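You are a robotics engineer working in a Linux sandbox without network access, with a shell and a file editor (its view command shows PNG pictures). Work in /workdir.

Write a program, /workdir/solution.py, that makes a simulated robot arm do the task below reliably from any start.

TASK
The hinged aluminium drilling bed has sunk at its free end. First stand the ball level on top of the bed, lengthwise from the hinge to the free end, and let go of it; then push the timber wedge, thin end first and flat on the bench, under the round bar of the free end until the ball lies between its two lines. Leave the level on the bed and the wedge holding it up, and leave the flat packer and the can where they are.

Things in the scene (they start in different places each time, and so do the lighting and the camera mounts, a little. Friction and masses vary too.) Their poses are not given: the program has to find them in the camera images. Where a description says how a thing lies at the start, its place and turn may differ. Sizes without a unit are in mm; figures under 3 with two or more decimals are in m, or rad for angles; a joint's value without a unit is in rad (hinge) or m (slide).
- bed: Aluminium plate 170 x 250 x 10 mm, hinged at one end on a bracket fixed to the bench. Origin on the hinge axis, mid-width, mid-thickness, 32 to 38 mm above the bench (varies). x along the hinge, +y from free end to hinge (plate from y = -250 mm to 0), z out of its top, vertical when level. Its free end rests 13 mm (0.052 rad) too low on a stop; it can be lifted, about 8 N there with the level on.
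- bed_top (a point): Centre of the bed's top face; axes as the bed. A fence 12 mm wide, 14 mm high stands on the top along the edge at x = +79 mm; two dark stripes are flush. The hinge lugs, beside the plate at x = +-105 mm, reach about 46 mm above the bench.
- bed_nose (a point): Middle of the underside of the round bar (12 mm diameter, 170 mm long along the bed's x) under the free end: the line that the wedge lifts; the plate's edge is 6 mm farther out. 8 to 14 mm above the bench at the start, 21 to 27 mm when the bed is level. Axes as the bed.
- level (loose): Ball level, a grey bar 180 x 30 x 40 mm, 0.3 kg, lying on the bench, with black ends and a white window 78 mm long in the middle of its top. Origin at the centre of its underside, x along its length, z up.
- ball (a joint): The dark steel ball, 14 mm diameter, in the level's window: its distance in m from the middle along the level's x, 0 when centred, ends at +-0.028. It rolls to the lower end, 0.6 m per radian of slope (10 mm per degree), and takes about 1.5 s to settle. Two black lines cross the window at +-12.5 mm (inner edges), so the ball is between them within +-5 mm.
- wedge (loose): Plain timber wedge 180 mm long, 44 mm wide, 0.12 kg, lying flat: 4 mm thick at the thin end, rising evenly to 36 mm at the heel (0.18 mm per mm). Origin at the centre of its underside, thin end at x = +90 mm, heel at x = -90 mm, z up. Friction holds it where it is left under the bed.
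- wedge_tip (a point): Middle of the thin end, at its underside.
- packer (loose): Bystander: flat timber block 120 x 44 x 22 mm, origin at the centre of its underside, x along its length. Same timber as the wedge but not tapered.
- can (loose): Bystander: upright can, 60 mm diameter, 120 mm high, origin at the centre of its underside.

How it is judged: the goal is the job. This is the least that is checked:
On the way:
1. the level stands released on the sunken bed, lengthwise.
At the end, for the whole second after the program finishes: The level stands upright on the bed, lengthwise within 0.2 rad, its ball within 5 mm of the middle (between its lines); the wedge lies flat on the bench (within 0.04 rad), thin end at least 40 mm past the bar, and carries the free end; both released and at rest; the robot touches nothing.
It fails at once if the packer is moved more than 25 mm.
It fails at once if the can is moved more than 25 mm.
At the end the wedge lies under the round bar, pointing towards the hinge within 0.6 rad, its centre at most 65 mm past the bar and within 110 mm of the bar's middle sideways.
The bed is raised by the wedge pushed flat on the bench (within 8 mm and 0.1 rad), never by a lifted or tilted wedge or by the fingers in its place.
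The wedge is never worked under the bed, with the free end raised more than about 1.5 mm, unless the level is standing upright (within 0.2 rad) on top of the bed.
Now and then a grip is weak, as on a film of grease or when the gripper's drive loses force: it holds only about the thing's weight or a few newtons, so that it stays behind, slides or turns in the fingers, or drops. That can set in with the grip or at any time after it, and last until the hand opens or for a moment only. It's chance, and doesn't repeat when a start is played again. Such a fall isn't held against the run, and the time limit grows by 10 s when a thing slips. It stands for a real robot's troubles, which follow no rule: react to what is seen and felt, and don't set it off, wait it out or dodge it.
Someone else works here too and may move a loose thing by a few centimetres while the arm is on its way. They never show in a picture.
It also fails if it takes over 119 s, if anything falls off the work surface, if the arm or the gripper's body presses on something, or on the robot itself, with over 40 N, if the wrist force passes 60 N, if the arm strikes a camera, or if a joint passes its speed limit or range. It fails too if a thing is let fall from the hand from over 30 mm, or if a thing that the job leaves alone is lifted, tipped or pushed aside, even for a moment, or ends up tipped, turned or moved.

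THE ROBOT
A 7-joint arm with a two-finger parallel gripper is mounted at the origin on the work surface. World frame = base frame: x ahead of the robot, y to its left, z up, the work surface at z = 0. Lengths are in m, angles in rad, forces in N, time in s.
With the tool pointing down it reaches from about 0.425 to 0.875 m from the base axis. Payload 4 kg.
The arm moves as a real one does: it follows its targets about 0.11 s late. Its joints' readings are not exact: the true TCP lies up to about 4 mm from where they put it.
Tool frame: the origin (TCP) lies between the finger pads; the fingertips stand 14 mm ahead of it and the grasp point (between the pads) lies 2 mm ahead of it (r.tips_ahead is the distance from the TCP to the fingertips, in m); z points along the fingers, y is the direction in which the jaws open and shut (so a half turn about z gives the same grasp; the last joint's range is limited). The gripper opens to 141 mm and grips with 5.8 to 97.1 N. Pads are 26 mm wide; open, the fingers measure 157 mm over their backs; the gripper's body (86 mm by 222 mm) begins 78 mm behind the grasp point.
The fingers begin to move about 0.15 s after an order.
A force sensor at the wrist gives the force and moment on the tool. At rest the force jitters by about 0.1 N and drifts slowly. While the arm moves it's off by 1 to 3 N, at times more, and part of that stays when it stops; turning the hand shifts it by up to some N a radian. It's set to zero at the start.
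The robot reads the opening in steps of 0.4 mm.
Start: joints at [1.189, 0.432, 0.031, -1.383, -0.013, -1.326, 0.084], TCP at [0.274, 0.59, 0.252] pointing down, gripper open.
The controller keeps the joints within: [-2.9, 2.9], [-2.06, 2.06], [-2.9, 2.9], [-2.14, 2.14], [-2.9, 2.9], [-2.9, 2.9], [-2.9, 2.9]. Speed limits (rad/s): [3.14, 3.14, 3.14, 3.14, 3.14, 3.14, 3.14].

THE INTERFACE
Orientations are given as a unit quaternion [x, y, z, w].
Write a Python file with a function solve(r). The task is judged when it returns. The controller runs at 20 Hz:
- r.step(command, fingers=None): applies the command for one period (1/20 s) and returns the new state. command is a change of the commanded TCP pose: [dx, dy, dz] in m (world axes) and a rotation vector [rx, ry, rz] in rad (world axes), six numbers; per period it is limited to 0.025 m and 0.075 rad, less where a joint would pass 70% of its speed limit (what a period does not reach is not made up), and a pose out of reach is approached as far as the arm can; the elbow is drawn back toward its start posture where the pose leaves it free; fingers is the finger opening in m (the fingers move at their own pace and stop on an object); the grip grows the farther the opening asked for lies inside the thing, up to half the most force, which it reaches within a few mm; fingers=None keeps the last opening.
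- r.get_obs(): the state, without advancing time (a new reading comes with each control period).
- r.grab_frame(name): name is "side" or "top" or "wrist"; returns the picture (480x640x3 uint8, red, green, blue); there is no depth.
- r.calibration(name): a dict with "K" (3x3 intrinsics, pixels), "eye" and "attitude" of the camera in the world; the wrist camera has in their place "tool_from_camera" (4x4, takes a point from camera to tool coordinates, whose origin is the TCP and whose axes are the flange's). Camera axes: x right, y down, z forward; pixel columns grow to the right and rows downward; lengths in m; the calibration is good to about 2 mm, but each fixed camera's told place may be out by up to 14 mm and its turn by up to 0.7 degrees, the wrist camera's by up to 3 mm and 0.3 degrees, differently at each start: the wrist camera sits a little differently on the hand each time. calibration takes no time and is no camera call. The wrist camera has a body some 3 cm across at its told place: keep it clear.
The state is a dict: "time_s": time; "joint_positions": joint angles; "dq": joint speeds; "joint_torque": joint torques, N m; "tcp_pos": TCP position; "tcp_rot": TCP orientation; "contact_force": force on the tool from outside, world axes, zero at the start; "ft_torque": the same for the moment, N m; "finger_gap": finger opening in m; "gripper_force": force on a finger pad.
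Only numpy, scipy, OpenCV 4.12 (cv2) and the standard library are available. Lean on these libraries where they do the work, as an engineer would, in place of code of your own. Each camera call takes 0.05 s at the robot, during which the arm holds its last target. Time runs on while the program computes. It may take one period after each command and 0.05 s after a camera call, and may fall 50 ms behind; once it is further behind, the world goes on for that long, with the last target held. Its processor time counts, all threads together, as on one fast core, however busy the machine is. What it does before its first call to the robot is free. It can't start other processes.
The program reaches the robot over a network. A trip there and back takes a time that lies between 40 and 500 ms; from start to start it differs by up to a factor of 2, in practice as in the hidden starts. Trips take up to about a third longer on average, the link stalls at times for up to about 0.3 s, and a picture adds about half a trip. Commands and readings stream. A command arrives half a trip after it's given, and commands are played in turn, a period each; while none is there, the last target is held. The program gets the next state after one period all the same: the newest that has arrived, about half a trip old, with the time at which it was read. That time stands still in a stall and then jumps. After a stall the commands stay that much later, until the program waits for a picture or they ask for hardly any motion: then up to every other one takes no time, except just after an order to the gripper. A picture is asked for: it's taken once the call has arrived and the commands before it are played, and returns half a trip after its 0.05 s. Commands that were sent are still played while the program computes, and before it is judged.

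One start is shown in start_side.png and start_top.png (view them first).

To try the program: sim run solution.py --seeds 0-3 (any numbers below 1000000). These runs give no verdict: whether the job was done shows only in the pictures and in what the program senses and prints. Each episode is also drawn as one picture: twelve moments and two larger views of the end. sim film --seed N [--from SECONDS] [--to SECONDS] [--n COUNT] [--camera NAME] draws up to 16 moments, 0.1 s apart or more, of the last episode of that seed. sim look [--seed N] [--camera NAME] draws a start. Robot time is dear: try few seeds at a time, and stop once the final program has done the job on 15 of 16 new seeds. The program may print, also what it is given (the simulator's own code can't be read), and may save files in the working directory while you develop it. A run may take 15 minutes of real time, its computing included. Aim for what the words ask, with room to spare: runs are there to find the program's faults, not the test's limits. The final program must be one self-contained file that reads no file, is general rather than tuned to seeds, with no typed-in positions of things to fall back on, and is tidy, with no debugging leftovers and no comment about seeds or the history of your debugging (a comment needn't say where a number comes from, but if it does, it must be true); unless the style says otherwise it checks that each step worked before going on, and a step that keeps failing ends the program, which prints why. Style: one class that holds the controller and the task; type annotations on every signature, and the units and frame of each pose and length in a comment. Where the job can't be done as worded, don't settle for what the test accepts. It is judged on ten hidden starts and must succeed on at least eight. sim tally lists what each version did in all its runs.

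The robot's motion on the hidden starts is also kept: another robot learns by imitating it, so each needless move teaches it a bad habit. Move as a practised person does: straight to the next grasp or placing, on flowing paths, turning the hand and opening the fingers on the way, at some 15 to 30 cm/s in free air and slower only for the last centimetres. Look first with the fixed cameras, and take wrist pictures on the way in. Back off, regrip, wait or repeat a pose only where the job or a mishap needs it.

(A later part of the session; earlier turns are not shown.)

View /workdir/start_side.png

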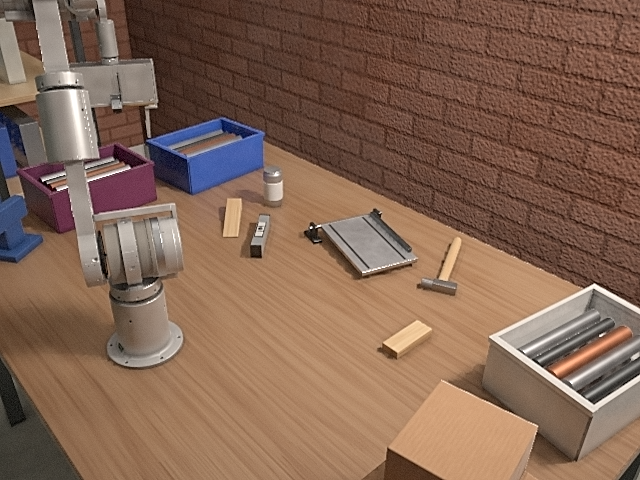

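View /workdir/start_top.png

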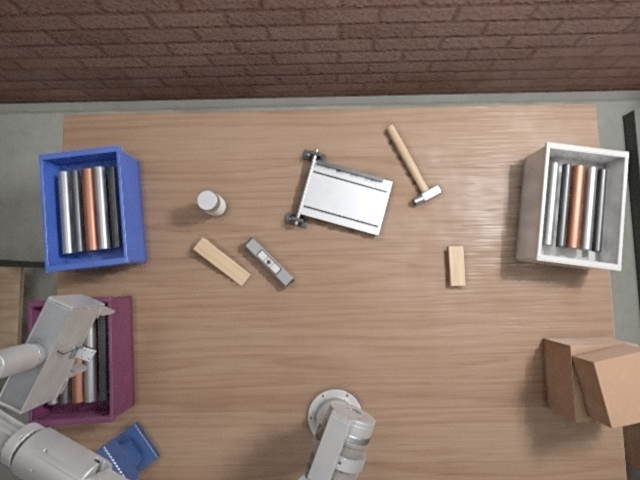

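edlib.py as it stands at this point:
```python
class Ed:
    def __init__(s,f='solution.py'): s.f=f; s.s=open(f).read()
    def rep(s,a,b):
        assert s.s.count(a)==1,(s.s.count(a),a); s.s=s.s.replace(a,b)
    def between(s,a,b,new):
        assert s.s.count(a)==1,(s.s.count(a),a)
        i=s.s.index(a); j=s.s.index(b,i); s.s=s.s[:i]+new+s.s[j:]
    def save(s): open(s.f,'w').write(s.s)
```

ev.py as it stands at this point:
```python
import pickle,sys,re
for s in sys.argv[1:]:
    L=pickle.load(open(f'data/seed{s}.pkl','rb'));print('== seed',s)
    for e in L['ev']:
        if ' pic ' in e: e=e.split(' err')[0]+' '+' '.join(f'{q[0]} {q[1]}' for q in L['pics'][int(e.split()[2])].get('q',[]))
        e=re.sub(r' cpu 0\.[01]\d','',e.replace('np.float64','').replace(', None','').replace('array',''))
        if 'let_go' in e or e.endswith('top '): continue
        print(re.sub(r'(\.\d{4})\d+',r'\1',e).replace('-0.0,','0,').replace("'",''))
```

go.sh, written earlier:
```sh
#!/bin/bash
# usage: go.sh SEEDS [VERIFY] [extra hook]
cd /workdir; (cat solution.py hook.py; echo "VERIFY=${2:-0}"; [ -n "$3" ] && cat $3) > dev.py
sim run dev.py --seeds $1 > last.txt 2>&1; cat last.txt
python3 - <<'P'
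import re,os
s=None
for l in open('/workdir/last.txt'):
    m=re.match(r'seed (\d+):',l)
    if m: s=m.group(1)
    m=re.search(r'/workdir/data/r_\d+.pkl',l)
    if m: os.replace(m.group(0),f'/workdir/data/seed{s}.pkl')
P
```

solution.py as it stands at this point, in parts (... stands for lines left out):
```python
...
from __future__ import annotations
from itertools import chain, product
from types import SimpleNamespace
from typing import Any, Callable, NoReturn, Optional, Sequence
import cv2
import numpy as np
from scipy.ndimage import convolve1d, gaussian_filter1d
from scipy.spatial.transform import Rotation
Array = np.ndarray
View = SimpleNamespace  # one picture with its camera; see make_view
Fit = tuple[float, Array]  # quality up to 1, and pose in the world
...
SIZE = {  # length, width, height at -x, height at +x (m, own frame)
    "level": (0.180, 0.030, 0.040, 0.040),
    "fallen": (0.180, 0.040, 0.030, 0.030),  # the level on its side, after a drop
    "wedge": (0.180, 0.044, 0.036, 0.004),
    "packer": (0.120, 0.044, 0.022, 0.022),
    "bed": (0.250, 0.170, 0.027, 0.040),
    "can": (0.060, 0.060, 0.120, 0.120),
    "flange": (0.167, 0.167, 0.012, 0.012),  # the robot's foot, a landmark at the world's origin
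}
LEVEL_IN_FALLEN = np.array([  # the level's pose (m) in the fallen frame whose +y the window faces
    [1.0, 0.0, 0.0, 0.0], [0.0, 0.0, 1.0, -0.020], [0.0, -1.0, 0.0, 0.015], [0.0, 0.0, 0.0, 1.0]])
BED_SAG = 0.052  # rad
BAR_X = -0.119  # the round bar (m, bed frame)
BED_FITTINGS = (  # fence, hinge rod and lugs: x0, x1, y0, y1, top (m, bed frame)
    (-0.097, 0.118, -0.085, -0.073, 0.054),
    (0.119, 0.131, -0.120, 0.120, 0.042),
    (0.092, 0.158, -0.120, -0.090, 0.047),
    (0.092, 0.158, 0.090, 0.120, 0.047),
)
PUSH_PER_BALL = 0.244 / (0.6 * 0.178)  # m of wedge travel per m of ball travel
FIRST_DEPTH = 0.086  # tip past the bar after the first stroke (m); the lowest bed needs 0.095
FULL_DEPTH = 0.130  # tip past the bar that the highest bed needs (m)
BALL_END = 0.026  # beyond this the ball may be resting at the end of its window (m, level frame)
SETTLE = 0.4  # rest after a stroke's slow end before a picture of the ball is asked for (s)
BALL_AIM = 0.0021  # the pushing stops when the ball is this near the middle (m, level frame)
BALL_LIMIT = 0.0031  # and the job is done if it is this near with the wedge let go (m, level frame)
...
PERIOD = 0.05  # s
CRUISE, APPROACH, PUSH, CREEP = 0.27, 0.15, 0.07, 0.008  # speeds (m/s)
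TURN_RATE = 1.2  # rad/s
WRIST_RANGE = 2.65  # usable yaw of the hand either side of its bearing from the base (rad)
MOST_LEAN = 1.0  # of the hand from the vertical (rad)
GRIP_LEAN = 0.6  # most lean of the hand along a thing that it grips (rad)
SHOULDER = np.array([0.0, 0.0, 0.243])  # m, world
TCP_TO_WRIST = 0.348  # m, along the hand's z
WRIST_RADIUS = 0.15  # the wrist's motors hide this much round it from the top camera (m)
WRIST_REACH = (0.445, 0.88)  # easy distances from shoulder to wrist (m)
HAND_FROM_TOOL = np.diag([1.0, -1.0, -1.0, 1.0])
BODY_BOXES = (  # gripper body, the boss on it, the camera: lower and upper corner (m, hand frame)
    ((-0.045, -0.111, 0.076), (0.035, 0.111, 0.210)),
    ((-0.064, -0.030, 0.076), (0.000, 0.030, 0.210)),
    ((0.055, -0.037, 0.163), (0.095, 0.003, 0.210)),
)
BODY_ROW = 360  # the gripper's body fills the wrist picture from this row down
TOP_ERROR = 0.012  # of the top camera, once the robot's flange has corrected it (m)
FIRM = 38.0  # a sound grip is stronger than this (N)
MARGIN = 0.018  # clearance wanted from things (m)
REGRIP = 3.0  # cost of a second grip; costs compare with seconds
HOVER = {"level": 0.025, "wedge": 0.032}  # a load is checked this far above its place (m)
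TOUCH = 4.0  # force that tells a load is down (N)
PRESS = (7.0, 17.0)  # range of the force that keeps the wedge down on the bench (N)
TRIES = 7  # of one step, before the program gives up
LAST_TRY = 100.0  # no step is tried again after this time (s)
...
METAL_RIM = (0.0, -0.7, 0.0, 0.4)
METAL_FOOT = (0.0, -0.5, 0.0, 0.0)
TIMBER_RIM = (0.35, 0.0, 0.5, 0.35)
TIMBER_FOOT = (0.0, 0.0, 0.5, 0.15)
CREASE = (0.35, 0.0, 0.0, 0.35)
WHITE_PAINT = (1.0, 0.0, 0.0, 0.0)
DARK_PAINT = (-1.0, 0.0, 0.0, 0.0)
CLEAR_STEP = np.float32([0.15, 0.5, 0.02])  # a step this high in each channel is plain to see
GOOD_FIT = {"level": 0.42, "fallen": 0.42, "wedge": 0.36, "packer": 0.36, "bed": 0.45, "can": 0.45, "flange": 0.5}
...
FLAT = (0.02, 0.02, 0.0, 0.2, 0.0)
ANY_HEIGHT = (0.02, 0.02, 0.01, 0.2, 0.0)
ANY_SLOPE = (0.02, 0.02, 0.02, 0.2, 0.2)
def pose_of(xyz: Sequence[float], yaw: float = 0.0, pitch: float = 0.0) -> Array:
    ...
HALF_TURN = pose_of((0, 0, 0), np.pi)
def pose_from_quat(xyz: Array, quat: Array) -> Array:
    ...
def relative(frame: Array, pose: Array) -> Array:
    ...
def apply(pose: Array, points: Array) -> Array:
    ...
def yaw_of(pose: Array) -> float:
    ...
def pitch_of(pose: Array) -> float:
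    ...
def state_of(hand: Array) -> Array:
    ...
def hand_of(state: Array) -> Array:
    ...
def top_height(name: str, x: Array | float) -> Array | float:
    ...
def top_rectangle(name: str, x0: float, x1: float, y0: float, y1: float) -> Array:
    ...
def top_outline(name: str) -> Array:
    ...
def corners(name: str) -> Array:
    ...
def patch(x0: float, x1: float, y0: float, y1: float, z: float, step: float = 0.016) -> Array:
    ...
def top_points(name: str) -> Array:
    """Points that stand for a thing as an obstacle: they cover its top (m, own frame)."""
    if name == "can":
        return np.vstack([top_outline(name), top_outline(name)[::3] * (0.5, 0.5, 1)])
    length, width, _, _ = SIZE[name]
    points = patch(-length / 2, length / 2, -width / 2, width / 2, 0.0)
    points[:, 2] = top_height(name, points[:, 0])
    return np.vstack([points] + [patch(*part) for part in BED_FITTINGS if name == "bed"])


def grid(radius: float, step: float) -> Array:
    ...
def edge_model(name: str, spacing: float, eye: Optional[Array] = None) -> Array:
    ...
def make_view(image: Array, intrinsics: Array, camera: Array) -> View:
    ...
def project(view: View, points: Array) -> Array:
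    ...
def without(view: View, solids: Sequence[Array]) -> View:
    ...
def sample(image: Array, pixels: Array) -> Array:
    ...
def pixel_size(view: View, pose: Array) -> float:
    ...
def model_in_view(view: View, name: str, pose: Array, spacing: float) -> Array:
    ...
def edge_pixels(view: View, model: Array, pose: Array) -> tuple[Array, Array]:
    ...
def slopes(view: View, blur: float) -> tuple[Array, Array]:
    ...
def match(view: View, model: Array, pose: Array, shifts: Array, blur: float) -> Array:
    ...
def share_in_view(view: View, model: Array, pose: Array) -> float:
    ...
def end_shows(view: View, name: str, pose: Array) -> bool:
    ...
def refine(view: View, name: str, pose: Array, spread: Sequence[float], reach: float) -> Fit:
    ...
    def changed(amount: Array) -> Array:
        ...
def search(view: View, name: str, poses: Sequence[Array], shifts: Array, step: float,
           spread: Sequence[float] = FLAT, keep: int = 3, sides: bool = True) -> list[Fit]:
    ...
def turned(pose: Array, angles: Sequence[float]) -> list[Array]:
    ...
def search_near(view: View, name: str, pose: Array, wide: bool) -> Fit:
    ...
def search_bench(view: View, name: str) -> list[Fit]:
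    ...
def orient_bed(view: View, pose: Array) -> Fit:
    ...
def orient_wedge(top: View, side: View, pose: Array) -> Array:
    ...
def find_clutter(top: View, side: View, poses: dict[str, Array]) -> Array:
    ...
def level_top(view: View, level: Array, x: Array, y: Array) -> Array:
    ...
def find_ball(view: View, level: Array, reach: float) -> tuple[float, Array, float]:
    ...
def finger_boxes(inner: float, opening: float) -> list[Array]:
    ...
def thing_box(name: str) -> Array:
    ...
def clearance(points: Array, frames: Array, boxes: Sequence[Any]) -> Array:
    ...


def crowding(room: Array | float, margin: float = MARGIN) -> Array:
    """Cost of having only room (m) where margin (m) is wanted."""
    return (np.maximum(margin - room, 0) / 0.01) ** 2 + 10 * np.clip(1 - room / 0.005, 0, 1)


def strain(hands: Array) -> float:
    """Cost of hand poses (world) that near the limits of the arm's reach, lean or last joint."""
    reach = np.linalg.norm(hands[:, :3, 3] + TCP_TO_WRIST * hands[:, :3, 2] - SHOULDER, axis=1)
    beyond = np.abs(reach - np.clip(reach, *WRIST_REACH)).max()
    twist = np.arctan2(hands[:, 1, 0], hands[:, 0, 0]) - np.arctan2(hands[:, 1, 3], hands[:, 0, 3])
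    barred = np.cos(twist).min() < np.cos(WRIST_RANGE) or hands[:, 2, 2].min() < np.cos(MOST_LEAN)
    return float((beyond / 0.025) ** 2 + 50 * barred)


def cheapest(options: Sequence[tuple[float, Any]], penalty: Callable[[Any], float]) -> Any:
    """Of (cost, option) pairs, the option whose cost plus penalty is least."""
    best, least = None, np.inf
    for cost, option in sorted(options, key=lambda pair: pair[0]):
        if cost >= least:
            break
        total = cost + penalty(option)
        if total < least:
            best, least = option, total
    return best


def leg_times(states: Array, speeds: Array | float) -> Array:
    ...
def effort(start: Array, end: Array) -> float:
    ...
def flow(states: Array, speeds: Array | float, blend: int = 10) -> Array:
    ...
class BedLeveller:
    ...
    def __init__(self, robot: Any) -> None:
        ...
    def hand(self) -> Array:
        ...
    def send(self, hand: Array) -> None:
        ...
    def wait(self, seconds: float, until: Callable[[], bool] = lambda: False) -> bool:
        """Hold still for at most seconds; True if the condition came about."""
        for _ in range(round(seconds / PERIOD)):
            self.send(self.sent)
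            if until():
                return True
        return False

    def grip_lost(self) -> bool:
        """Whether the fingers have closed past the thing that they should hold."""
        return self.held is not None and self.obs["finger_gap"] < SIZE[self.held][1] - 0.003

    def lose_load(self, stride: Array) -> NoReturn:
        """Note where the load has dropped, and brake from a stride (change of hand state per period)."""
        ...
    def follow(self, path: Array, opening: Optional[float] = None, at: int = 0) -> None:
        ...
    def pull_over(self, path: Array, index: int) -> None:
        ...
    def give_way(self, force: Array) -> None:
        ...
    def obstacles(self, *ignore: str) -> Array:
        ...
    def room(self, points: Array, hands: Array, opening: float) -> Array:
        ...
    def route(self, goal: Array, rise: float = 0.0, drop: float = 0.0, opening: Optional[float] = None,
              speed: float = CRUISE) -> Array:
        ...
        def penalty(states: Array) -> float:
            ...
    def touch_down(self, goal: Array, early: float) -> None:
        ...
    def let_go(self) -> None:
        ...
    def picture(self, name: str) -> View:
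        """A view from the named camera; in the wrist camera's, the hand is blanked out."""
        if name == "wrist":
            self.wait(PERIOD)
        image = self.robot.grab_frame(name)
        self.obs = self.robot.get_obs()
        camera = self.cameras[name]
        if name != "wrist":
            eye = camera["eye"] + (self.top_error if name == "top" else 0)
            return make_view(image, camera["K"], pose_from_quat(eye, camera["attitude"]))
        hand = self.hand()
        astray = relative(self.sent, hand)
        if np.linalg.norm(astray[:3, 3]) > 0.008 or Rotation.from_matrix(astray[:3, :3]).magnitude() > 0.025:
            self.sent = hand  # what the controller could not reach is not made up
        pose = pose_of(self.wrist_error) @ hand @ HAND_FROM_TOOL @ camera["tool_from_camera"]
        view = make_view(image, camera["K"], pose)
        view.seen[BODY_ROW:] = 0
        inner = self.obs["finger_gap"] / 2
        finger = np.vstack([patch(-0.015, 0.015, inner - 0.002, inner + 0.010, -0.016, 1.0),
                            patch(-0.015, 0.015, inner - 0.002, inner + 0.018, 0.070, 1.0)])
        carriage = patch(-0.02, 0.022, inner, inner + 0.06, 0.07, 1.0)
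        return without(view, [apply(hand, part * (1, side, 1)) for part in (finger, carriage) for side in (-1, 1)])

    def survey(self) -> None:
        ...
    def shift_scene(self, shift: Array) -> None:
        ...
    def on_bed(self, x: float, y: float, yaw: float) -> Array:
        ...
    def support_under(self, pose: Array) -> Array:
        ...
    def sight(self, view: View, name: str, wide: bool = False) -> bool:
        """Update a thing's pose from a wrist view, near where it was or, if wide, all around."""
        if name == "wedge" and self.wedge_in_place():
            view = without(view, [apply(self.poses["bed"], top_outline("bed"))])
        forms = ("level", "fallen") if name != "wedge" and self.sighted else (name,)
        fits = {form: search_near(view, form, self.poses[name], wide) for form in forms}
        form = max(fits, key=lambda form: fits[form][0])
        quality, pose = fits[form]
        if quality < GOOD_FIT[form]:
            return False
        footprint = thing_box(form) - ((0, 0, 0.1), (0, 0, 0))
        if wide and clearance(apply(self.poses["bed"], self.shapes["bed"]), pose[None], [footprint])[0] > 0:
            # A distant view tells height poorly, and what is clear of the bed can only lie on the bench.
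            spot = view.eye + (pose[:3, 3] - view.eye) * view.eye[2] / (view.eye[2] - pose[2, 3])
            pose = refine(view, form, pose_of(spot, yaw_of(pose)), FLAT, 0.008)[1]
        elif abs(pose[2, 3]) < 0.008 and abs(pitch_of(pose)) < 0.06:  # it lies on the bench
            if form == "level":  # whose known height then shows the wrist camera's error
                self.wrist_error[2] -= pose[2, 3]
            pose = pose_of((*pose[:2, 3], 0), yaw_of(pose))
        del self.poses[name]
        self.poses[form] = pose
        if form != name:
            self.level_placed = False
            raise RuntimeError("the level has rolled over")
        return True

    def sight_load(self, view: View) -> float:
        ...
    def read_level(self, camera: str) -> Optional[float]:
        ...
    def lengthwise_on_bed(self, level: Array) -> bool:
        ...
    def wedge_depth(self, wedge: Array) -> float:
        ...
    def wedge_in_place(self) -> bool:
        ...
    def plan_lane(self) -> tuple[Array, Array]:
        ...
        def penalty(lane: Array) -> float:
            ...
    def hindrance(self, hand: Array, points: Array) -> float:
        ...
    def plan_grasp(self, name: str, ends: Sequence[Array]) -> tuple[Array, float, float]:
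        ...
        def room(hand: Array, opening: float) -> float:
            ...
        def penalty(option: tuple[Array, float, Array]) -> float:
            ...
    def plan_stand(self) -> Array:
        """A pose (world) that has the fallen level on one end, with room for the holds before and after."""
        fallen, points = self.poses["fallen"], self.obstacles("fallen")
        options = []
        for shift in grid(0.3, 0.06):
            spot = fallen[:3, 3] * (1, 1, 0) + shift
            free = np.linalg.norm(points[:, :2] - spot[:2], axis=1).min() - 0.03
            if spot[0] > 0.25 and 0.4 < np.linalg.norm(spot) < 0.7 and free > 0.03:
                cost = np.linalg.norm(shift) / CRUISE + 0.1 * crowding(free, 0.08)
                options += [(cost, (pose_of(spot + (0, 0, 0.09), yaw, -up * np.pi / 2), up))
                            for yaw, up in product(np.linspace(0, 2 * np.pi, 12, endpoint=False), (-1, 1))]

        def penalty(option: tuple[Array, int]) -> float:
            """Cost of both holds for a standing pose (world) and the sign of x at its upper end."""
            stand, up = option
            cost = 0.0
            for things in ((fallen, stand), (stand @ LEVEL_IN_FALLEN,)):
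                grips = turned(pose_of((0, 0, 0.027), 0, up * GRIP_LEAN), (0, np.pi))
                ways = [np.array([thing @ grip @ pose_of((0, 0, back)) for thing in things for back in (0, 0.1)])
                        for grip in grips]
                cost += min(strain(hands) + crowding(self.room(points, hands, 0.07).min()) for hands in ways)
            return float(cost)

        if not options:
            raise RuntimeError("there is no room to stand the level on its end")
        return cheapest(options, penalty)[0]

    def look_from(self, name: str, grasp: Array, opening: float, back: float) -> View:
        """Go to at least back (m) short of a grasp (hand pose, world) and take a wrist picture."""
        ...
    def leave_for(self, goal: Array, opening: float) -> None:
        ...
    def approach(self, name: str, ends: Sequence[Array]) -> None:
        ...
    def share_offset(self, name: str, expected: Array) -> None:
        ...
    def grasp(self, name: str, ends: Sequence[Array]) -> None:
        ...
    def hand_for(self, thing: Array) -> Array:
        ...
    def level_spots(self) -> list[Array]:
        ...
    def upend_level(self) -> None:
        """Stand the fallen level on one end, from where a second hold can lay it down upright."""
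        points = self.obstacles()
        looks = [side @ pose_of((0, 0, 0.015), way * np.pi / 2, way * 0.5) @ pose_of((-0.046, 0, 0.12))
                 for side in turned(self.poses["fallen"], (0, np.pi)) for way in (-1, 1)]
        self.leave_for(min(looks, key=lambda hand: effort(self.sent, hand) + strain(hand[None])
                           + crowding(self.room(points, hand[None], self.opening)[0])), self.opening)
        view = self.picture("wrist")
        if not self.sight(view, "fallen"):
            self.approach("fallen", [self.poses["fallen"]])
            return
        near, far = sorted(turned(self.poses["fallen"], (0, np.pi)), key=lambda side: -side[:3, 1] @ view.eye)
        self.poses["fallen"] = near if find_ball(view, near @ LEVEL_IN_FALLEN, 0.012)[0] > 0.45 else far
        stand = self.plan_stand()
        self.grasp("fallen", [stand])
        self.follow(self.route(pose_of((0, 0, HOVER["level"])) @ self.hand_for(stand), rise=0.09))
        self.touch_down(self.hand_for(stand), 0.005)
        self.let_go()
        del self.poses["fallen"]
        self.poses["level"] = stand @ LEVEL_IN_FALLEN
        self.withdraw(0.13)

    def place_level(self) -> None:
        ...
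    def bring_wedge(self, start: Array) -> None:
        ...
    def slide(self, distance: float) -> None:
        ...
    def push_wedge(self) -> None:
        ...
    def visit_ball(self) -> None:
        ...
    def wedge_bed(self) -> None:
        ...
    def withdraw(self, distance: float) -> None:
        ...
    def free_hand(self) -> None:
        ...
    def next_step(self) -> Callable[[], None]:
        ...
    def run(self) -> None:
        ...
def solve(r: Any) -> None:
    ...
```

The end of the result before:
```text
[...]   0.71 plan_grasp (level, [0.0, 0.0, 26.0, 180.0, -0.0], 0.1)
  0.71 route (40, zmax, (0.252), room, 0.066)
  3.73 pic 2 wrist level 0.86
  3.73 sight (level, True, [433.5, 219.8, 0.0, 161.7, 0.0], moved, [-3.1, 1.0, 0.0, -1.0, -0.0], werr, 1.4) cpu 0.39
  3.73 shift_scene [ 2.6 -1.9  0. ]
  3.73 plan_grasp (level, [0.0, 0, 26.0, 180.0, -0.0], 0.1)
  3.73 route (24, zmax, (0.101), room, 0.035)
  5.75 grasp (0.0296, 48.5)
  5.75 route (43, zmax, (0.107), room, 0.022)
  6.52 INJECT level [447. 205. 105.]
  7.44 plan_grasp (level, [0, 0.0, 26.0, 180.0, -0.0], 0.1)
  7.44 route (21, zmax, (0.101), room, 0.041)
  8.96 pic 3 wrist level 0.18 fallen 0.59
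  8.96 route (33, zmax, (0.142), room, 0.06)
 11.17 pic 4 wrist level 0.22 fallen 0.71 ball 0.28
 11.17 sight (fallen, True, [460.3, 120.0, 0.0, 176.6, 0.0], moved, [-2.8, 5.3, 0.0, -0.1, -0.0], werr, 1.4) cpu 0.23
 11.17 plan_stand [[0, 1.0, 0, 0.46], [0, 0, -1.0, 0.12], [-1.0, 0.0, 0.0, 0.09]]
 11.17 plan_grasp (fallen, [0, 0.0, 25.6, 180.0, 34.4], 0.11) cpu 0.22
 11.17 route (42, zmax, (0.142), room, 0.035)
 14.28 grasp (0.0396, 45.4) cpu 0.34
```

```bash
cd /workdir && sim film --seed 19 --from 21 --to 26.5 --n 12 --camera wrist
```

View /workdir/pics/part_3_19.png

```text
picture: /workdir/pics/part_3_19.png
```

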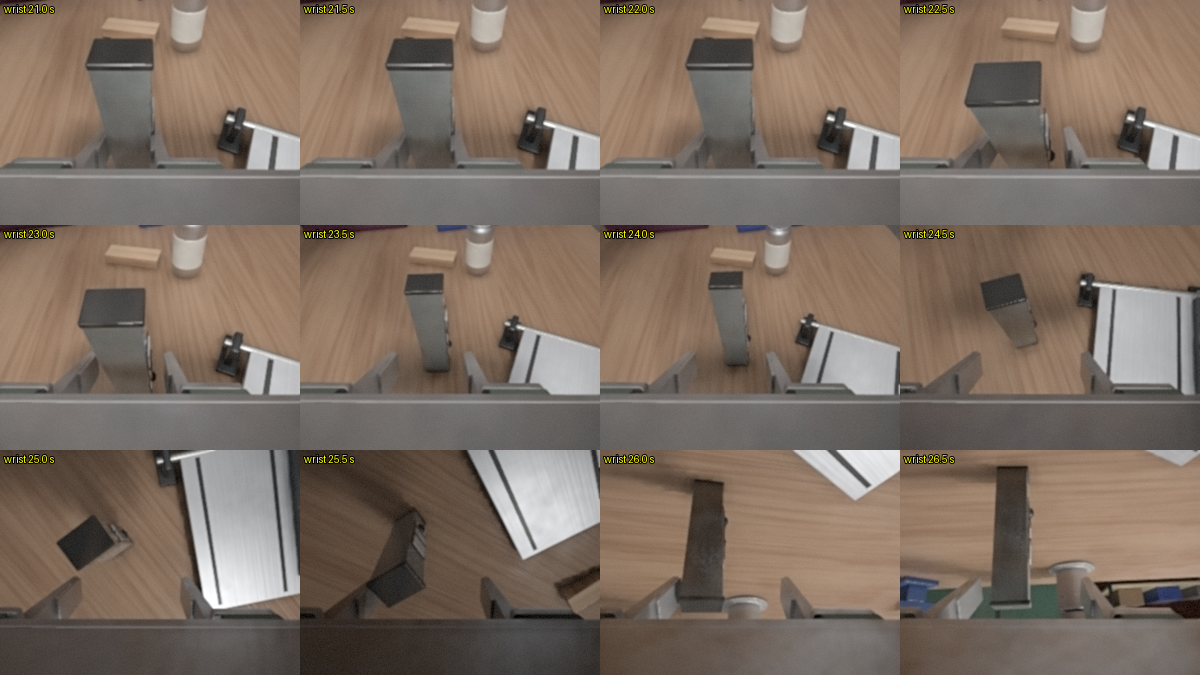

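```bash
cd /workdir && cat > e24.py <<'E'
from edlib import Ed
e=Ed()
e.rep('''    points[:, 2] = top_height(name, points[:, 0])
    return np.vstack([points] + [patch(*part) for part in BED_FITTINGS if name == "bed"])''','''    points[:, 2] = top_height(name, points[:, 0])
    if name == "level":  # it may stand on its end, so its underside counts too
        return np.vstack([points, points * (1, 1, 0)])
    return np.vstack([points] + [patch(*part) for part in BED_FITTINGS if name == "bed"])''')
e.between('''            stand, up = option
''','''        if not options:''','''            stand, up = option
            grip = pose_of((0, 0, 0.027), 0, up * GRIP_LEAN)
            holds = [state_of(thing @ grip) for thing in (fallen, stand, stand @ LEVEL_IN_FALLEN)]
            swing = np.array([hand_of(state) for a, b in zip(holds, holds[1:]) for state in np.linspace(a, b, 5)])
            backed = swing[[4, 9]] @ pose_of((0, 0, 0.1))
            room = self.room(points, np.vstack([swing[[0, 4, 9]], backed]), 0.07).min()
            turning = leg_times(np.array(holds), CRUISE).sum()
            return float(0.3 * turning + 3 * reach_strain(np.vstack([swing, backed])) + crowding(room))

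''')
e.between('''def strain(hands''','''def cheapest''','''def reach_strain(hands: Array) -> float:
    """Cost of hand poses (world) that near the limits of the arm's reach."""
    reach = np.linalg.norm(hands[:, :3, 3] + TCP_TO_WRIST * hands[:, :3, 2] - SHOULDER, axis=1)
    return float((np.abs(reach - np.clip(reach, *WRIST_REACH)).max() / 0.025) ** 2)


def strain(hands: Array) -> float:
    """Cost of hand poses (world) that near the limits of the arm's reach, lean or last joint."""
    twist = np.arctan2(hands[:, 1, 0], hands[:, 0, 0]) - np.arctan2(hands[:, 1, 3], hands[:, 0, 3])
    barred = np.cos(twist).min() < np.cos(WRIST_RANGE) or hands[:, 2, 2].min() < np.cos(MOST_LEAN)
    return reach_strain(hands) + 50.0 * barred


''')
e.rep('''        hand = self.hand()
        astray = relative(self.sent, hand)
        if np.linalg.norm(astray[:3, 3]) > 0.008 or Rotation.from_matrix(astray[:3, :3]).magnitude() > 0.025:
            self.sent = hand  # what the controller could not reach is not made up
''','''        self.catch_up()
        hand = self.hand()
''')
e.rep('''    def grip_lost(self)''','''    def catch_up(self) -> None:
        """With the arm at rest, forget any motion that the controller has left out."""
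        astray = relative(self.sent, self.hand())
        if np.linalg.norm(astray[:3, 3]) > 0.008 or Rotation.from_matrix(astray[:3, :3]).magnitude() > 0.025:
            self.sent = self.hand()

    def grip_lost(self)''')
e.rep('''        self.touch_down(self.hand_for(stand), 0.005)
''','''        self.wait(2.0, lambda: np.abs(self.obs["dq"]).max() < 0.03)
        self.catch_up()
        self.touch_down(self.hand_for(stand), 0.005)
''')
e.rep("self.withdraw(0.13)","self.withdraw(0.17)")
e.rep('''        if quality < GOOD_FIT[form]:
''','''        if quality < GOOD_FIT[form] + (0.0 if wide else 0.08):  # from near by the edges are plainer
''')
e.save()
E
python3 e24.py; python3 - <<'E'
import pickle,glob,re
qs=[]
for f in glob.glob('/workdir/data/seed*.pkl'):
    L=pickle.load(open(f,'rb'))
    for p in L['pics']:
        q=p.get('q',[])
        if p['n']=='wrist' and not p['held'] and len([x for x in q if x[0]=='wedge'])==2: qs.append(max(x[1] for x in q if x[0]=='wedge'))
print(sorted(qs))
E
./go.sh 19,20 0 hook_drop.py; python3 ev.py 19 20 | grep -v "plan_grasp\|shift_scene\|plan_lane"
```

```text
[0.08, 0.25, 0.53, 0.53, 0.57, 0.58, 0.61, 0.61, 0.62, 0.62, 0.63, 0.63, 0.63, 0.63, 0.64, 0.64, 0.65, 0.65, 0.66, 0.68, 0.68, 0.68, 0.68, 0.68, 0.69, 0.69, 0.69, 0.7, 0.72, 0.72, 0.72, 0.73, 0.74, 0.74, 0.74, 0.76]
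seed 19: ran (66.69 s, 0.78 s of it while the program computed)
  peaks (forces smoothed over 0.04 s; joint_speed as a share of its limit): {'wrist_N': 7.43, 'joint_speed': 0.72}
  printed:
    7.4 s, place_level: the level slipped out of the fingers
    8.9 s, place_level: the level has rolled over
    23.3 s, upend_level: the fallen did not come down on its support
    29.3 s, free_hand: the fallen did not come down on its support
    35.3 s, free_hand: the fallen did not come down on its support
    41.2 s, free_hand: the fallen did not come down on its support
    47.2 s, free_hand: the fallen did not come down on its support
    53.1 s, free_hand: the fallen did not come down on its support
    59.1 s, free_hand: the fallen did not come down on its support
    65.0 s, free_hand: the fallen did not come down on its support
    Giving up: free_hand keeps failing, last because the fallen did not come down on its support.
    /workdir/data/r_688155.pkl
seed 20: ran (43.68 s, 1.31 s of it while the program computed)
  peaks (forces smoothed over 0.04 s; joint_speed as a share of its limit): {'wrist_N': 21.88, 'joint_speed': 0.38}; upsets: ['level was moved 26 mm at 2.7 s']
  printed:
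    7.8 s, place_level: the level slipped out of the fingers
    25.0 s, wedge_bed: the grip on the wedge went weak
    25.3 s, free_hand: the wedge slipped out of the fingers
    Done after 42.2 s: the ball lies between its lines.
    /workdir/data/r_526373.pkl
seed 19 drawn, picture: /workdir/pics/film_45_19.png
seed 20 drawn, picture: /workdir/pics/film_45_20.png
2 run
== seed 19
  0.71 pic 1 side bed 0.87 level 0.78 can 0.76 wedge 0.58 packer 0.67 wedge 0.58 wedge 0.22 wedge 0.66 wedge 0.6 flange 0.81
  0.71 survey {bed: [627.9, -7.5, 0.0, 63.2, -0.0], level: [430.9, 221.7, 0.0, 162.8, -0.0], can: [557.8, 369.6, 0.0, 0.1, -0.0], wedge: [548.6, -261.3, 0.0, -23.5, -0.0], packer: [447.3, 418.4, 0.0, -16.6, -0.0]} cpu 1.64
  0.71 route (40, zmax, (0.252), room, 0.066)
  3.58 pic 2 wrist level 0.86
  3.58 sight (level, True, [433.2, 219.8, 0.0, 161.7, 0.0], moved, [-2.8, 1.1, 0.0, -1.1, -0.0], werr, 1.2) cpu 0.24
  3.58 route (24, zmax, (0.101), room, 0.035)
  5.62 grasp (0.0296, 48.5)
  5.62 route (43, zmax, (0.107), room, 0.022)
  6.38 INJECT level [447. 205. 105.]
  7.38 route (21, zmax, (0.101), room, 0.04)
  8.92 pic 3 wrist level 0.18 fallen 0.6
  8.92 route (33, zmax, (0.142), room, 0.06)
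 11.02 pic 4 wrist level 0.19 fallen 0.69 ball 0.27
 11.02 sight (fallen, True, [462.0, 117.0, 0.0, 177.0, 0.0], moved, [-2.6, 4.9, 0.0, 0.1, -0.0], werr, 1.2) cpu 0.23
 11.02 plan_stand [[0.0, -0.5, 0.87, 0.46], [0.0, 0.87, 0.5, 0.12], [-1.0, 0.0, 0.0, 0.09]] cpu 0.62
 11.02 route (44, zmax, (0.142), room, 0.035)
 14.36 grasp (0.0396, 48.5) cpu 0.49
 14.36 route (50, zmax, (0.116), room, 0.013) cpu 0.34
== seed 20
  0.60 pic 1 side bed 0.87 level 0.81 can 0.72 wedge 0.72 packer 0.76 wedge 0.72 wedge 0.81 wedge 0.63 wedge 0.21 flange 0.73
  0.60 survey {bed: [672.4, 9.1, 0.0, 73.7, -0.0], level: [513.5, 157.0, 0.0, 106.4, -0.0], can: [575.4, 335.0, 0.0, -0.2, -0.0], wedge: [447.0, -475.0, 0.0, 164.4, -0.0], packer: [462.6, 376.4, 0.0, 15.4, -0.0]} cpu 1.68
  0.60 route (52, zmax, (0.252), room, 0.04)
  4.09 pic 2 wrist level 0.82
  4.09 sight (level, True, [488.4, 170.9, 0.0, 106.1, 0.0], moved, [20.4, 20.1, 0.0, -0.3, -0.0], werr, -0.3) cpu 0.44
  4.09 route (26, zmax, (0.101), room, 0.029)
  6.16 grasp (0.0296, 44.5)
  6.16 route (38, zmax, (0.105), room, 0.025)
  6.90 INJECT level [512. 116.  87.]
  7.82 route (22, zmax, (0.14), room, 0.03) cpu 0.21
  9.39 pic 3 wrist level 0.17 fallen 0.36
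  9.39 sight (level, False, [604.5, 29.9, 33.5, 82.0, -2.9], moved, [0.0, 0, 0.0, 0, -0.0], werr, -0.3) cpu 0.25
  9.39 route (20, zmax, (0.257), room, 0.058)
 10.87 pic 4 wrist level 0.79 level 0.79 level 0.79 fallen 0.34 fallen 0.36 fallen 0.5
 10.87 sight (level, True, [542.2, 74.3, 0.0, 91.5, -0.0], moved, [33.5, 68.1, -34.8, 9.5, 2.8], werr, -0.3) cpu 1.13
 10.87 route (46, zmax, (0.257), room, 0.01) cpu 0.33
 13.86 grasp (0.0296, 48.5) cpu 0.50
 13.86 route (30, zmax, (0.104), room, 0.018) cpu 0.29
 15.79 pic 5 wrist level 0.58 bed 0.82
 15.79 sight_load ([2.0, 0.0, -26.7, 0.0, -0.1], [0.1, 0.0, -25.9, 0.0, -0.1], 0.003)
 17.40 touch_down (z-goal, 0.2, (0.003,), ([-1.6, -0.3,  7.1]), bedz, (-1.3))
 17.85 route (55, zmax, (0.107), room, 0.01)
 21.02 pic 6 wrist wedge 0.72 wedge 0.59
 21.02 sight (wedge, True, [443.8, -467.0, 0.0, 164.3, 0.0], moved, [-1.0, -8.9, 0.0, -0.1, -0.0], werr, -0.3)
 21.33 pic 7 top ball 0.78
 21.33 read_level (-27.25) cpu 0.31
 21.33 route (24, zmax, (0.104), room, 0.012)
 23.38 grasp (0.0438, 48.6) cpu 0.28
 23.38 route (40, zmax, (0.053), room, 0.012)
 24.23 INJECT wedge [ 534. -418.   53.]
 25.32 route (19, zmax, (0.104), room, 0.006)
 26.88 pic 8 wrist wedge 0.24 wedge 0.22
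 26.88 sight (wedge, False, [542.4, -277.8, 0.0, 102.8, 0.0], moved, [0.0, 0, 0.0, 0, -0.0], werr, -0.3)
 26.88 route (20, zmax, (0.227), room, 0.061)
 28.35 pic 9 wrist wedge 0.71 wedge 0.71 wedge 0.71
 28.35 sight (wedge, True, [503.4, -330.9, 0.0, 132.1, -0.0], moved, [-43.1, 49.8, 0.0, 29.3, -0.0], werr, -0.3) cpu 0.75
 28.35 route (39, zmax, (0.227), room, 0.035)
 31.27 grasp (0.0438, 48.6)
 31.27 route (31, zmax, (0.055), room, 0.015)
 33.33 pic 10 wrist wedge 0.37
 33.33 sight_load ([-68.6, 0.0, -34.1, 180.0, 8.7], [-68.3, 0, -34.1, 180.0, 8.7], 0.002)
 35.01 touch_down (z-goal, 0.3, (0.002,), ([-0. , -0. ,  6.3]), bedz, (-1.3))
 38.00 slide (107.0, depth, 80.5, ([-2.5, -7.4, 11.4]))
 38.50 pic 11 top ball 0.79
 38.50 read_level (-7.5)
 39.98 slide (17.1, depth, 96.7, ([-2.5, -7.7, 11.3]))
 40.35 pic 12 top ball 0.79
 40.35 read_level (-1.25)
 42.20 pic 13 top ball 0.79
 42.20 read_level (-0.5) cpu 0.21
```

```bash
cd /workdir && python3 - <<'E'
import pickle,numpy as np
L=pickle.load(open('/workdir/data/seed19.pkl','rb'))
from solution import *
for s in L['steps'][::4]:
    if 14<s['time_s']<25: print(round(s['time_s'],2),s['phase'],np.round(s['cmd'],3),np.round(state_of(pose_from_quat(s['tcp_pos'],s['tcp_rot'])@HAND_FROM_TOOL),3),np.round(s['joint_positions'],2),np.round(s['contact_force'],1))
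E
```

```text
14.04 grasp [ 0.462  0.117  0.023 -0.052 -0.15 ] [ 0.464  0.113  0.024 -0.056 -0.148] [ 0.7   0.42 -0.37 -2.12  0.17 -0.5   0.28] [ 0.4 -0.7 -0.1]
14.26 grasp [ 0.462  0.117  0.023 -0.052 -0.15 ] [ 0.464  0.114  0.024 -0.052 -0.148] [ 0.7   0.42 -0.37 -2.12  0.17 -0.5   0.27] [ 1.1  0.6 -0.6]
14.45  [ 0.462  0.117  0.024 -0.052 -0.15 ] [ 0.463  0.115  0.023 -0.051 -0.148] [ 0.7   0.42 -0.37 -2.12  0.17 -0.5   0.28] [ 0.5 -1.1  1. ]
14.64  [ 0.462  0.117  0.037 -0.052 -0.15 ] [ 0.463  0.115  0.024 -0.051 -0.148] [ 0.7   0.42 -0.37 -2.12  0.17 -0.5   0.28] [ 0.3 -1.   1.1]
14.79  [ 0.462  0.117  0.072 -0.052 -0.151] [ 0.463  0.116  0.024 -0.051 -0.148] [ 0.7   0.42 -0.37 -2.12  0.17 -0.5   0.28] [-0.1 -1.   2.3]
15.03  [ 0.464  0.118  0.104 -0.031 -0.196] [ 0.459  0.114  0.035 -0.051 -0.139] [ 0.71  0.4  -0.38 -2.11  0.16 -0.54  0.29] [-0.3  0.3 -1.8]
15.25  [ 0.473  0.124  0.112  0.044 -0.363] [ 0.462  0.115  0.066 -0.05  -0.145] [ 0.74  0.35 -0.41 -2.09  0.13 -0.61  0.31] [-0.1 -0.5 -2.1]
15.3  [ 0.485  0.13   0.111  0.142 -0.578] [ 0.462  0.115  0.076 -0.049 -0.149] [ 0.75  0.33 -0.42 -2.08  0.12 -0.63  0.32] [ 0.  -1.2 -3.3]
15.67  [ 0.496  0.137  0.111  0.24  -0.795] [ 0.47   0.124  0.112  0.03  -0.296] [ 0.97  0.27 -0.59 -2.13  0.06 -0.52  0.35] [-0.1  1.9 -3.1]
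15.8  [ 0.508  0.143  0.11   0.338 -1.011] [ 0.473  0.123  0.112  0.038 -0.329] [ 1.06  0.29 -0.69 -2.13  0.14 -0.48  0.27] [ 2.8 -3.9 -2. ]
16.02  [ 0.519  0.15   0.109  0.435 -1.226] [ 0.469  0.129  0.103  0.084 -0.396] [ 1.26  0.43 -0.96 -2.13  0.59 -0.42 -0.17] [ 0.7  1.6 -3.8]
16.25  [ 0.52   0.151  0.11   0.506 -1.384] [ 0.449  0.112  0.084  0.072 -0.378] [ 1.32  0.65 -1.21 -2.13  1.08 -0.59 -0.64] [-1.5  0.5 -4.2]
16.44  [ 0.502  0.14   0.113  0.523 -1.422] [ 0.451  0.104  0.076  0.058 -0.39 ] [ 1.28  0.97 -1.44 -2.14  1.46 -0.94 -0.97] [-1.9 -2.3 -5.1]
16.64  [ 0.485  0.13   0.116  0.524 -1.422] [ 0.502  0.117  0.094  0.128 -0.55 ] [ 1.19  0.92 -1.42 -2.14  1.67 -0.94 -1.25] [ 1.1 -0.9 -3.1]
16.84  [ 0.482  0.129  0.116  0.524 -1.422] [ 0.533  0.118  0.109  0.161 -0.654] [ 1.09  0.87 -1.37 -2.14  1.79 -0.98 -1.46] [ 0.1  0.1 -3.9]
17.01  [ 0.482  0.129  0.116  0.524 -1.422] [ 0.535  0.111  0.119  0.165 -0.674] [ 1.06  0.84 -1.37 -2.14  1.79 -1.   -1.5 ] [ 0.9 -0.5 -2.5]
17.25  [ 0.482  0.129  0.116  0.524 -1.422] [ 0.529  0.103  0.128  0.164 -0.669] [ 1.05  0.81 -1.38 -2.14  1.75 -1.01 -1.49] [-0.  -0.9 -2.5]
17.47 touch_down [ 0.526  0.103  0.129  0.171 -0.687] [ 0.527  0.101  0.13   0.161 -0.668] [ 1.05  0.8  -1.38 -2.14  1.74 -1.01 -1.49] [ 0.  -0.6 -3. ]
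17.64 touch_down [ 0.505  0.115  0.119  0.343 -1.045] [ 0.527  0.101  0.13   0.16  -0.668] [ 1.05  0.8  -1.38 -2.14  1.74 -1.01 -1.49] [ 0.3 -0.4 -3.3]
17.85 touch_down [ 0.483  0.128  0.103  0.515 -1.404] [ 0.538  0.109  0.136  0.186 -0.706] [ 1.1   0.79 -1.38 -2.14  1.78 -0.93 -1.5 ] [-3.9 -0.5 -4.5]
18.05 touch_down [ 0.482  0.129  0.097  0.524 -1.422] [ 0.578  0.122  0.155  0.298 -0.873] [ 0.96  0.84 -1.35 -2.14  1.99 -1.13 -1.79] [ 1.4  2.2 -2.5]
18.25 touch_down [ 0.482  0.129  0.095  0.524 -1.422] [ 0.61   0.118  0.158  0.376 -1.047] [ 0.74  0.95 -1.28 -2.14  2.17 -1.45 -2.02] [ 0.5 -9.6 -5. ]
18.44 touch_down [ 0.482  0.129  0.094  0.524 -1.422] [ 0.614  0.121  0.156  0.392 -1.08 ] [ 0.71  0.97 -1.26 -2.14  2.2  -1.51 -2.06] [ 0.5 -0.4 -2.8]
18.67 touch_down [ 0.482  0.129  0.093  0.524 -1.422] [ 0.614  0.124  0.153  0.394 -1.081] [ 0.71  0.98 -1.25 -2.14  2.21 -1.52 -2.07] [ 0.1 -0.3 -2.5]
18.86 touch_down [ 0.482  0.129  0.093  0.524 -1.422] [ 0.614  0.125  0.151  0.394 -1.081] [ 0.71  0.98 -1.25 -2.14  2.21 -1.52 -2.07] [-0.1 -0.5 -2.8]
19.05 touch_down [ 0.482  0.129  0.093  0.524 -1.422] [ 0.614  0.124  0.151  0.394 -1.081] [ 0.71  0.98 -1.25 -2.14  2.21 -1.52 -2.07] [ 0.  -0.5 -2.7]
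19.26 touch_down [ 0.482  0.129  0.093  0.524 -1.422] [ 0.614  0.124  0.151  0.393 -1.081] [ 0.71  0.98 -1.25 -2.14  2.21 -1.52 -2.07] [ 0.1 -0.5 -2.5]
19.47 touch_down [ 0.482  0.129  0.093  0.524 -1.422] [ 0.614  0.124  0.151  0.393 -1.081] [ 0.71  0.98 -1.25 -2.14  2.21 -1.52 -2.07] [-0.  -0.5 -2.6]
19.66 touch_down [ 0.482  0.129  0.093  0.524 -1.422] [ 0.614  0.124  0.151  0.393 -1.081] [ 0.71  0.98 -1.25 -2.14  2.21 -1.52 -2.07] [-0.2 -0.6 -2.5]
19.86 touch_down [ 0.482  0.129  0.093  0.524 -1.422] [ 0.615  0.124  0.151  0.394 -1.081] [ 0.71  0.98 -1.25 -2.14  2.21 -1.52 -2.07] [-0.1 -0.5 -2.5]
20.01 touch_down [ 0.482  0.129  0.093  0.524 -1.422] [ 0.615  0.124  0.151  0.394 -1.081] [ 0.71  0.98 -1.25 -2.14  2.21 -1.52 -2.07] [-0.1 -0.6 -2.3]
20.25 touch_down [ 0.482  0.129  0.093  0.524 -1.422] [ 0.615  0.124  0.151  0.394 -1.081] [ 0.71  0.98 -1.25 -2.14  2.21 -1.52 -2.07] [-0.1 -0.5 -2.5]
20.47 touch_down [ 0.482  0.129  0.093  0.524 -1.422] [ 0.615  0.124  0.151  0.394 -1.081] [ 0.71  0.98 -1.25 -2.14  2.21 -1.52 -2.07] [-0.3 -0.4 -2.5]
20.67 touch_down [ 0.482  0.129  0.093  0.524 -1.422] [ 0.615  0.124  0.151  0.394 -1.081] [ 0.71  0.98 -1.25 -2.14  2.21 -1.52 -2.07] [-0.2 -0.5 -2.6]
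20.83 touch_down [ 0.482  0.129  0.093  0.524 -1.422] [ 0.615  0.124  0.151  0.394 -1.081] [ 0.71  0.98 -1.25 -2.14  2.21 -1.52 -2.07] [-0.1 -0.6 -2.4]
21.05 touch_down [ 0.482  0.129  0.093  0.524 -1.422] [ 0.615  0.124  0.151  0.394 -1.081] [ 0.71  0.98 -1.25 -2.14  2.21 -1.52 -2.07] [-0.1 -0.5 -2.5]
21.26 touch_down [ 0.482  0.129  0.093  0.524 -1.422] [ 0.615  0.124  0.151  0.394 -1.081] [ 0.71  0.98 -1.25 -2.14  2.21 -1.52 -2.07] [-0.1 -0.4 -2.6]
21.46 touch_down [ 0.482  0.129  0.093  0.524 -1.422] [ 0.615  0.124  0.151  0.394 -1.081] [ 0.71  0.98 -1.25 -2.14  2.21 -1.52 -2.07] [-0.1 -0.6 -2.6]
21.62 touch_down [ 0.482  0.129  0.093  0.524 -1.422] [ 0.615  0.124  0.151  0.394 -1.081] [ 0.71  0.98 -1.25 -2.14  2.21 -1.52 -2.07] [-0.1 -0.5 -2.6]
21.8 touch_down [ 0.482  0.129  0.093  0.524 -1.422] [ 0.615  0.124  0.151  0.394 -1.081] [ 0.71  0.98 -1.25 -2.14  2.21 -1.52 -2.07] [-0.1 -0.5 -2.7]
22.03 touch_down [ 0.482  0.129  0.093  0.524 -1.422] [ 0.615  0.124  0.151  0.394 -1.081] [ 0.71  0.98 -1.25 -2.14  2.21 -1.52 -2.07] [-0.1 -0.5 -2.4]
22.26 touch_down [ 0.482  0.129  0.093  0.524 -1.422] [ 0.615  0.124  0.151  0.394 -1.081] [ 0.71  0.98 -1.25 -2.14  2.21 -1.52 -2.07] [-0.1 -0.6 -2.5]
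22.46 touch_down [ 0.482  0.129  0.093  0.524 -1.422] [ 0.615  0.124  0.151  0.394 -1.081] [ 0.71  0.98 -1.25 -2.14  2.21 -1.52 -2.07] [ 0.  -0.5 -2.5]
22.66 touch_down [ 0.482  0.129  0.093  0.524 -1.422] [ 0.615  0.124  0.151  0.394 -1.081] [ 0.71  0.98 -1.25 -2.14  2.21 -1.52 -2.07] [-0.2 -0.6 -2.5]
22.8 touch_down [ 0.482  0.129  0.093  0.524 -1.422] [ 0.615  0.124  0.151  0.394 -1.081] [ 0.71  0.98 -1.25 -2.14  2.21 -1.52 -2.07] [-0.1 -0.6 -2.6]
23.04 touch_down [ 0.482  0.129  0.093  0.524 -1.422] [ 0.615  0.124  0.151  0.394 -1.081] [ 0.71  0.98 -1.25 -2.14  2.21 -1.52 -2.07] [-0.1 -0.5 -2.7]
23.24 touch_down [ 0.482  0.129  0.093  0.524 -1.422] [ 0.615  0.124  0.151  0.394 -1.081] [ 0.71  0.98 -1.25 -2.14  2.21 -1.52 -2.07] [ 0.  -0.6 -2.5]
23.44 touch_down [ 0.495  0.128  0.093  0.511 -1.39 ] [ 0.615  0.124  0.151  0.394 -1.081] [ 0.71  0.98 -1.25 -2.14  2.21 -1.52 -2.07] [-0.1 -0.7 -2.5]
23.66 touch_down [ 0.569  0.126  0.093  0.439 -1.199] [ 0.615  0.124  0.151  0.392 -1.081] [ 0.71  0.98 -1.25 -2.14  2.21 -1.52 -2.07] [-0.9 -0.8 -3. ]
23.83 touch_down [ 0.615  0.124  0.093  0.394 -1.081] [ 0.634  0.123  0.146  0.368 -1.02 ] [ 0.73  0.98 -1.26 -2.07  2.17 -1.44 -1.97] [-4.3 -2.6 -4.2]
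24.06 touch_down [ 0.615  0.124  0.093  0.394 -1.081] [ 0.712  0.13   0.149  0.33  -0.825] [ 0.77  0.99 -1.28 -1.79  1.93 -1.2  -1.58] [ 4.1  2.9 -1.5]
24.26 touch_down [ 0.615  0.124  0.093  0.394 -1.081] [ 0.744  0.127  0.148  0.311 -0.745] [ 0.75  0.98 -1.24 -1.67  1.79 -1.1  -1.41] [ 0.9 -0.3 -3. ]
24.45 touch_down [ 0.615  0.124  0.093  0.394 -1.081] [ 0.745  0.125  0.147  0.306 -0.737] [ 0.74  0.93 -1.18 -1.66  1.74 -1.04 -1.4 ] [ 0.1 -0.7 -3. ]
24.64 touch_down [ 0.615  0.124  0.093  0.394 -1.081] [ 0.746  0.126  0.148  0.305 -0.737] [ 0.72  0.89 -1.12 -1.66  1.69 -0.99 -1.4 ] [ 0.4 -0.4 -3.1]
24.85 touch_down [ 0.615  0.124  0.093  0.394 -1.081] [ 0.746  0.128  0.149  0.307 -0.739] [ 0.7   0.84 -1.05 -1.66  1.65 -0.93 -1.4 ] [ 0.1 -0.5 -2.7]
```

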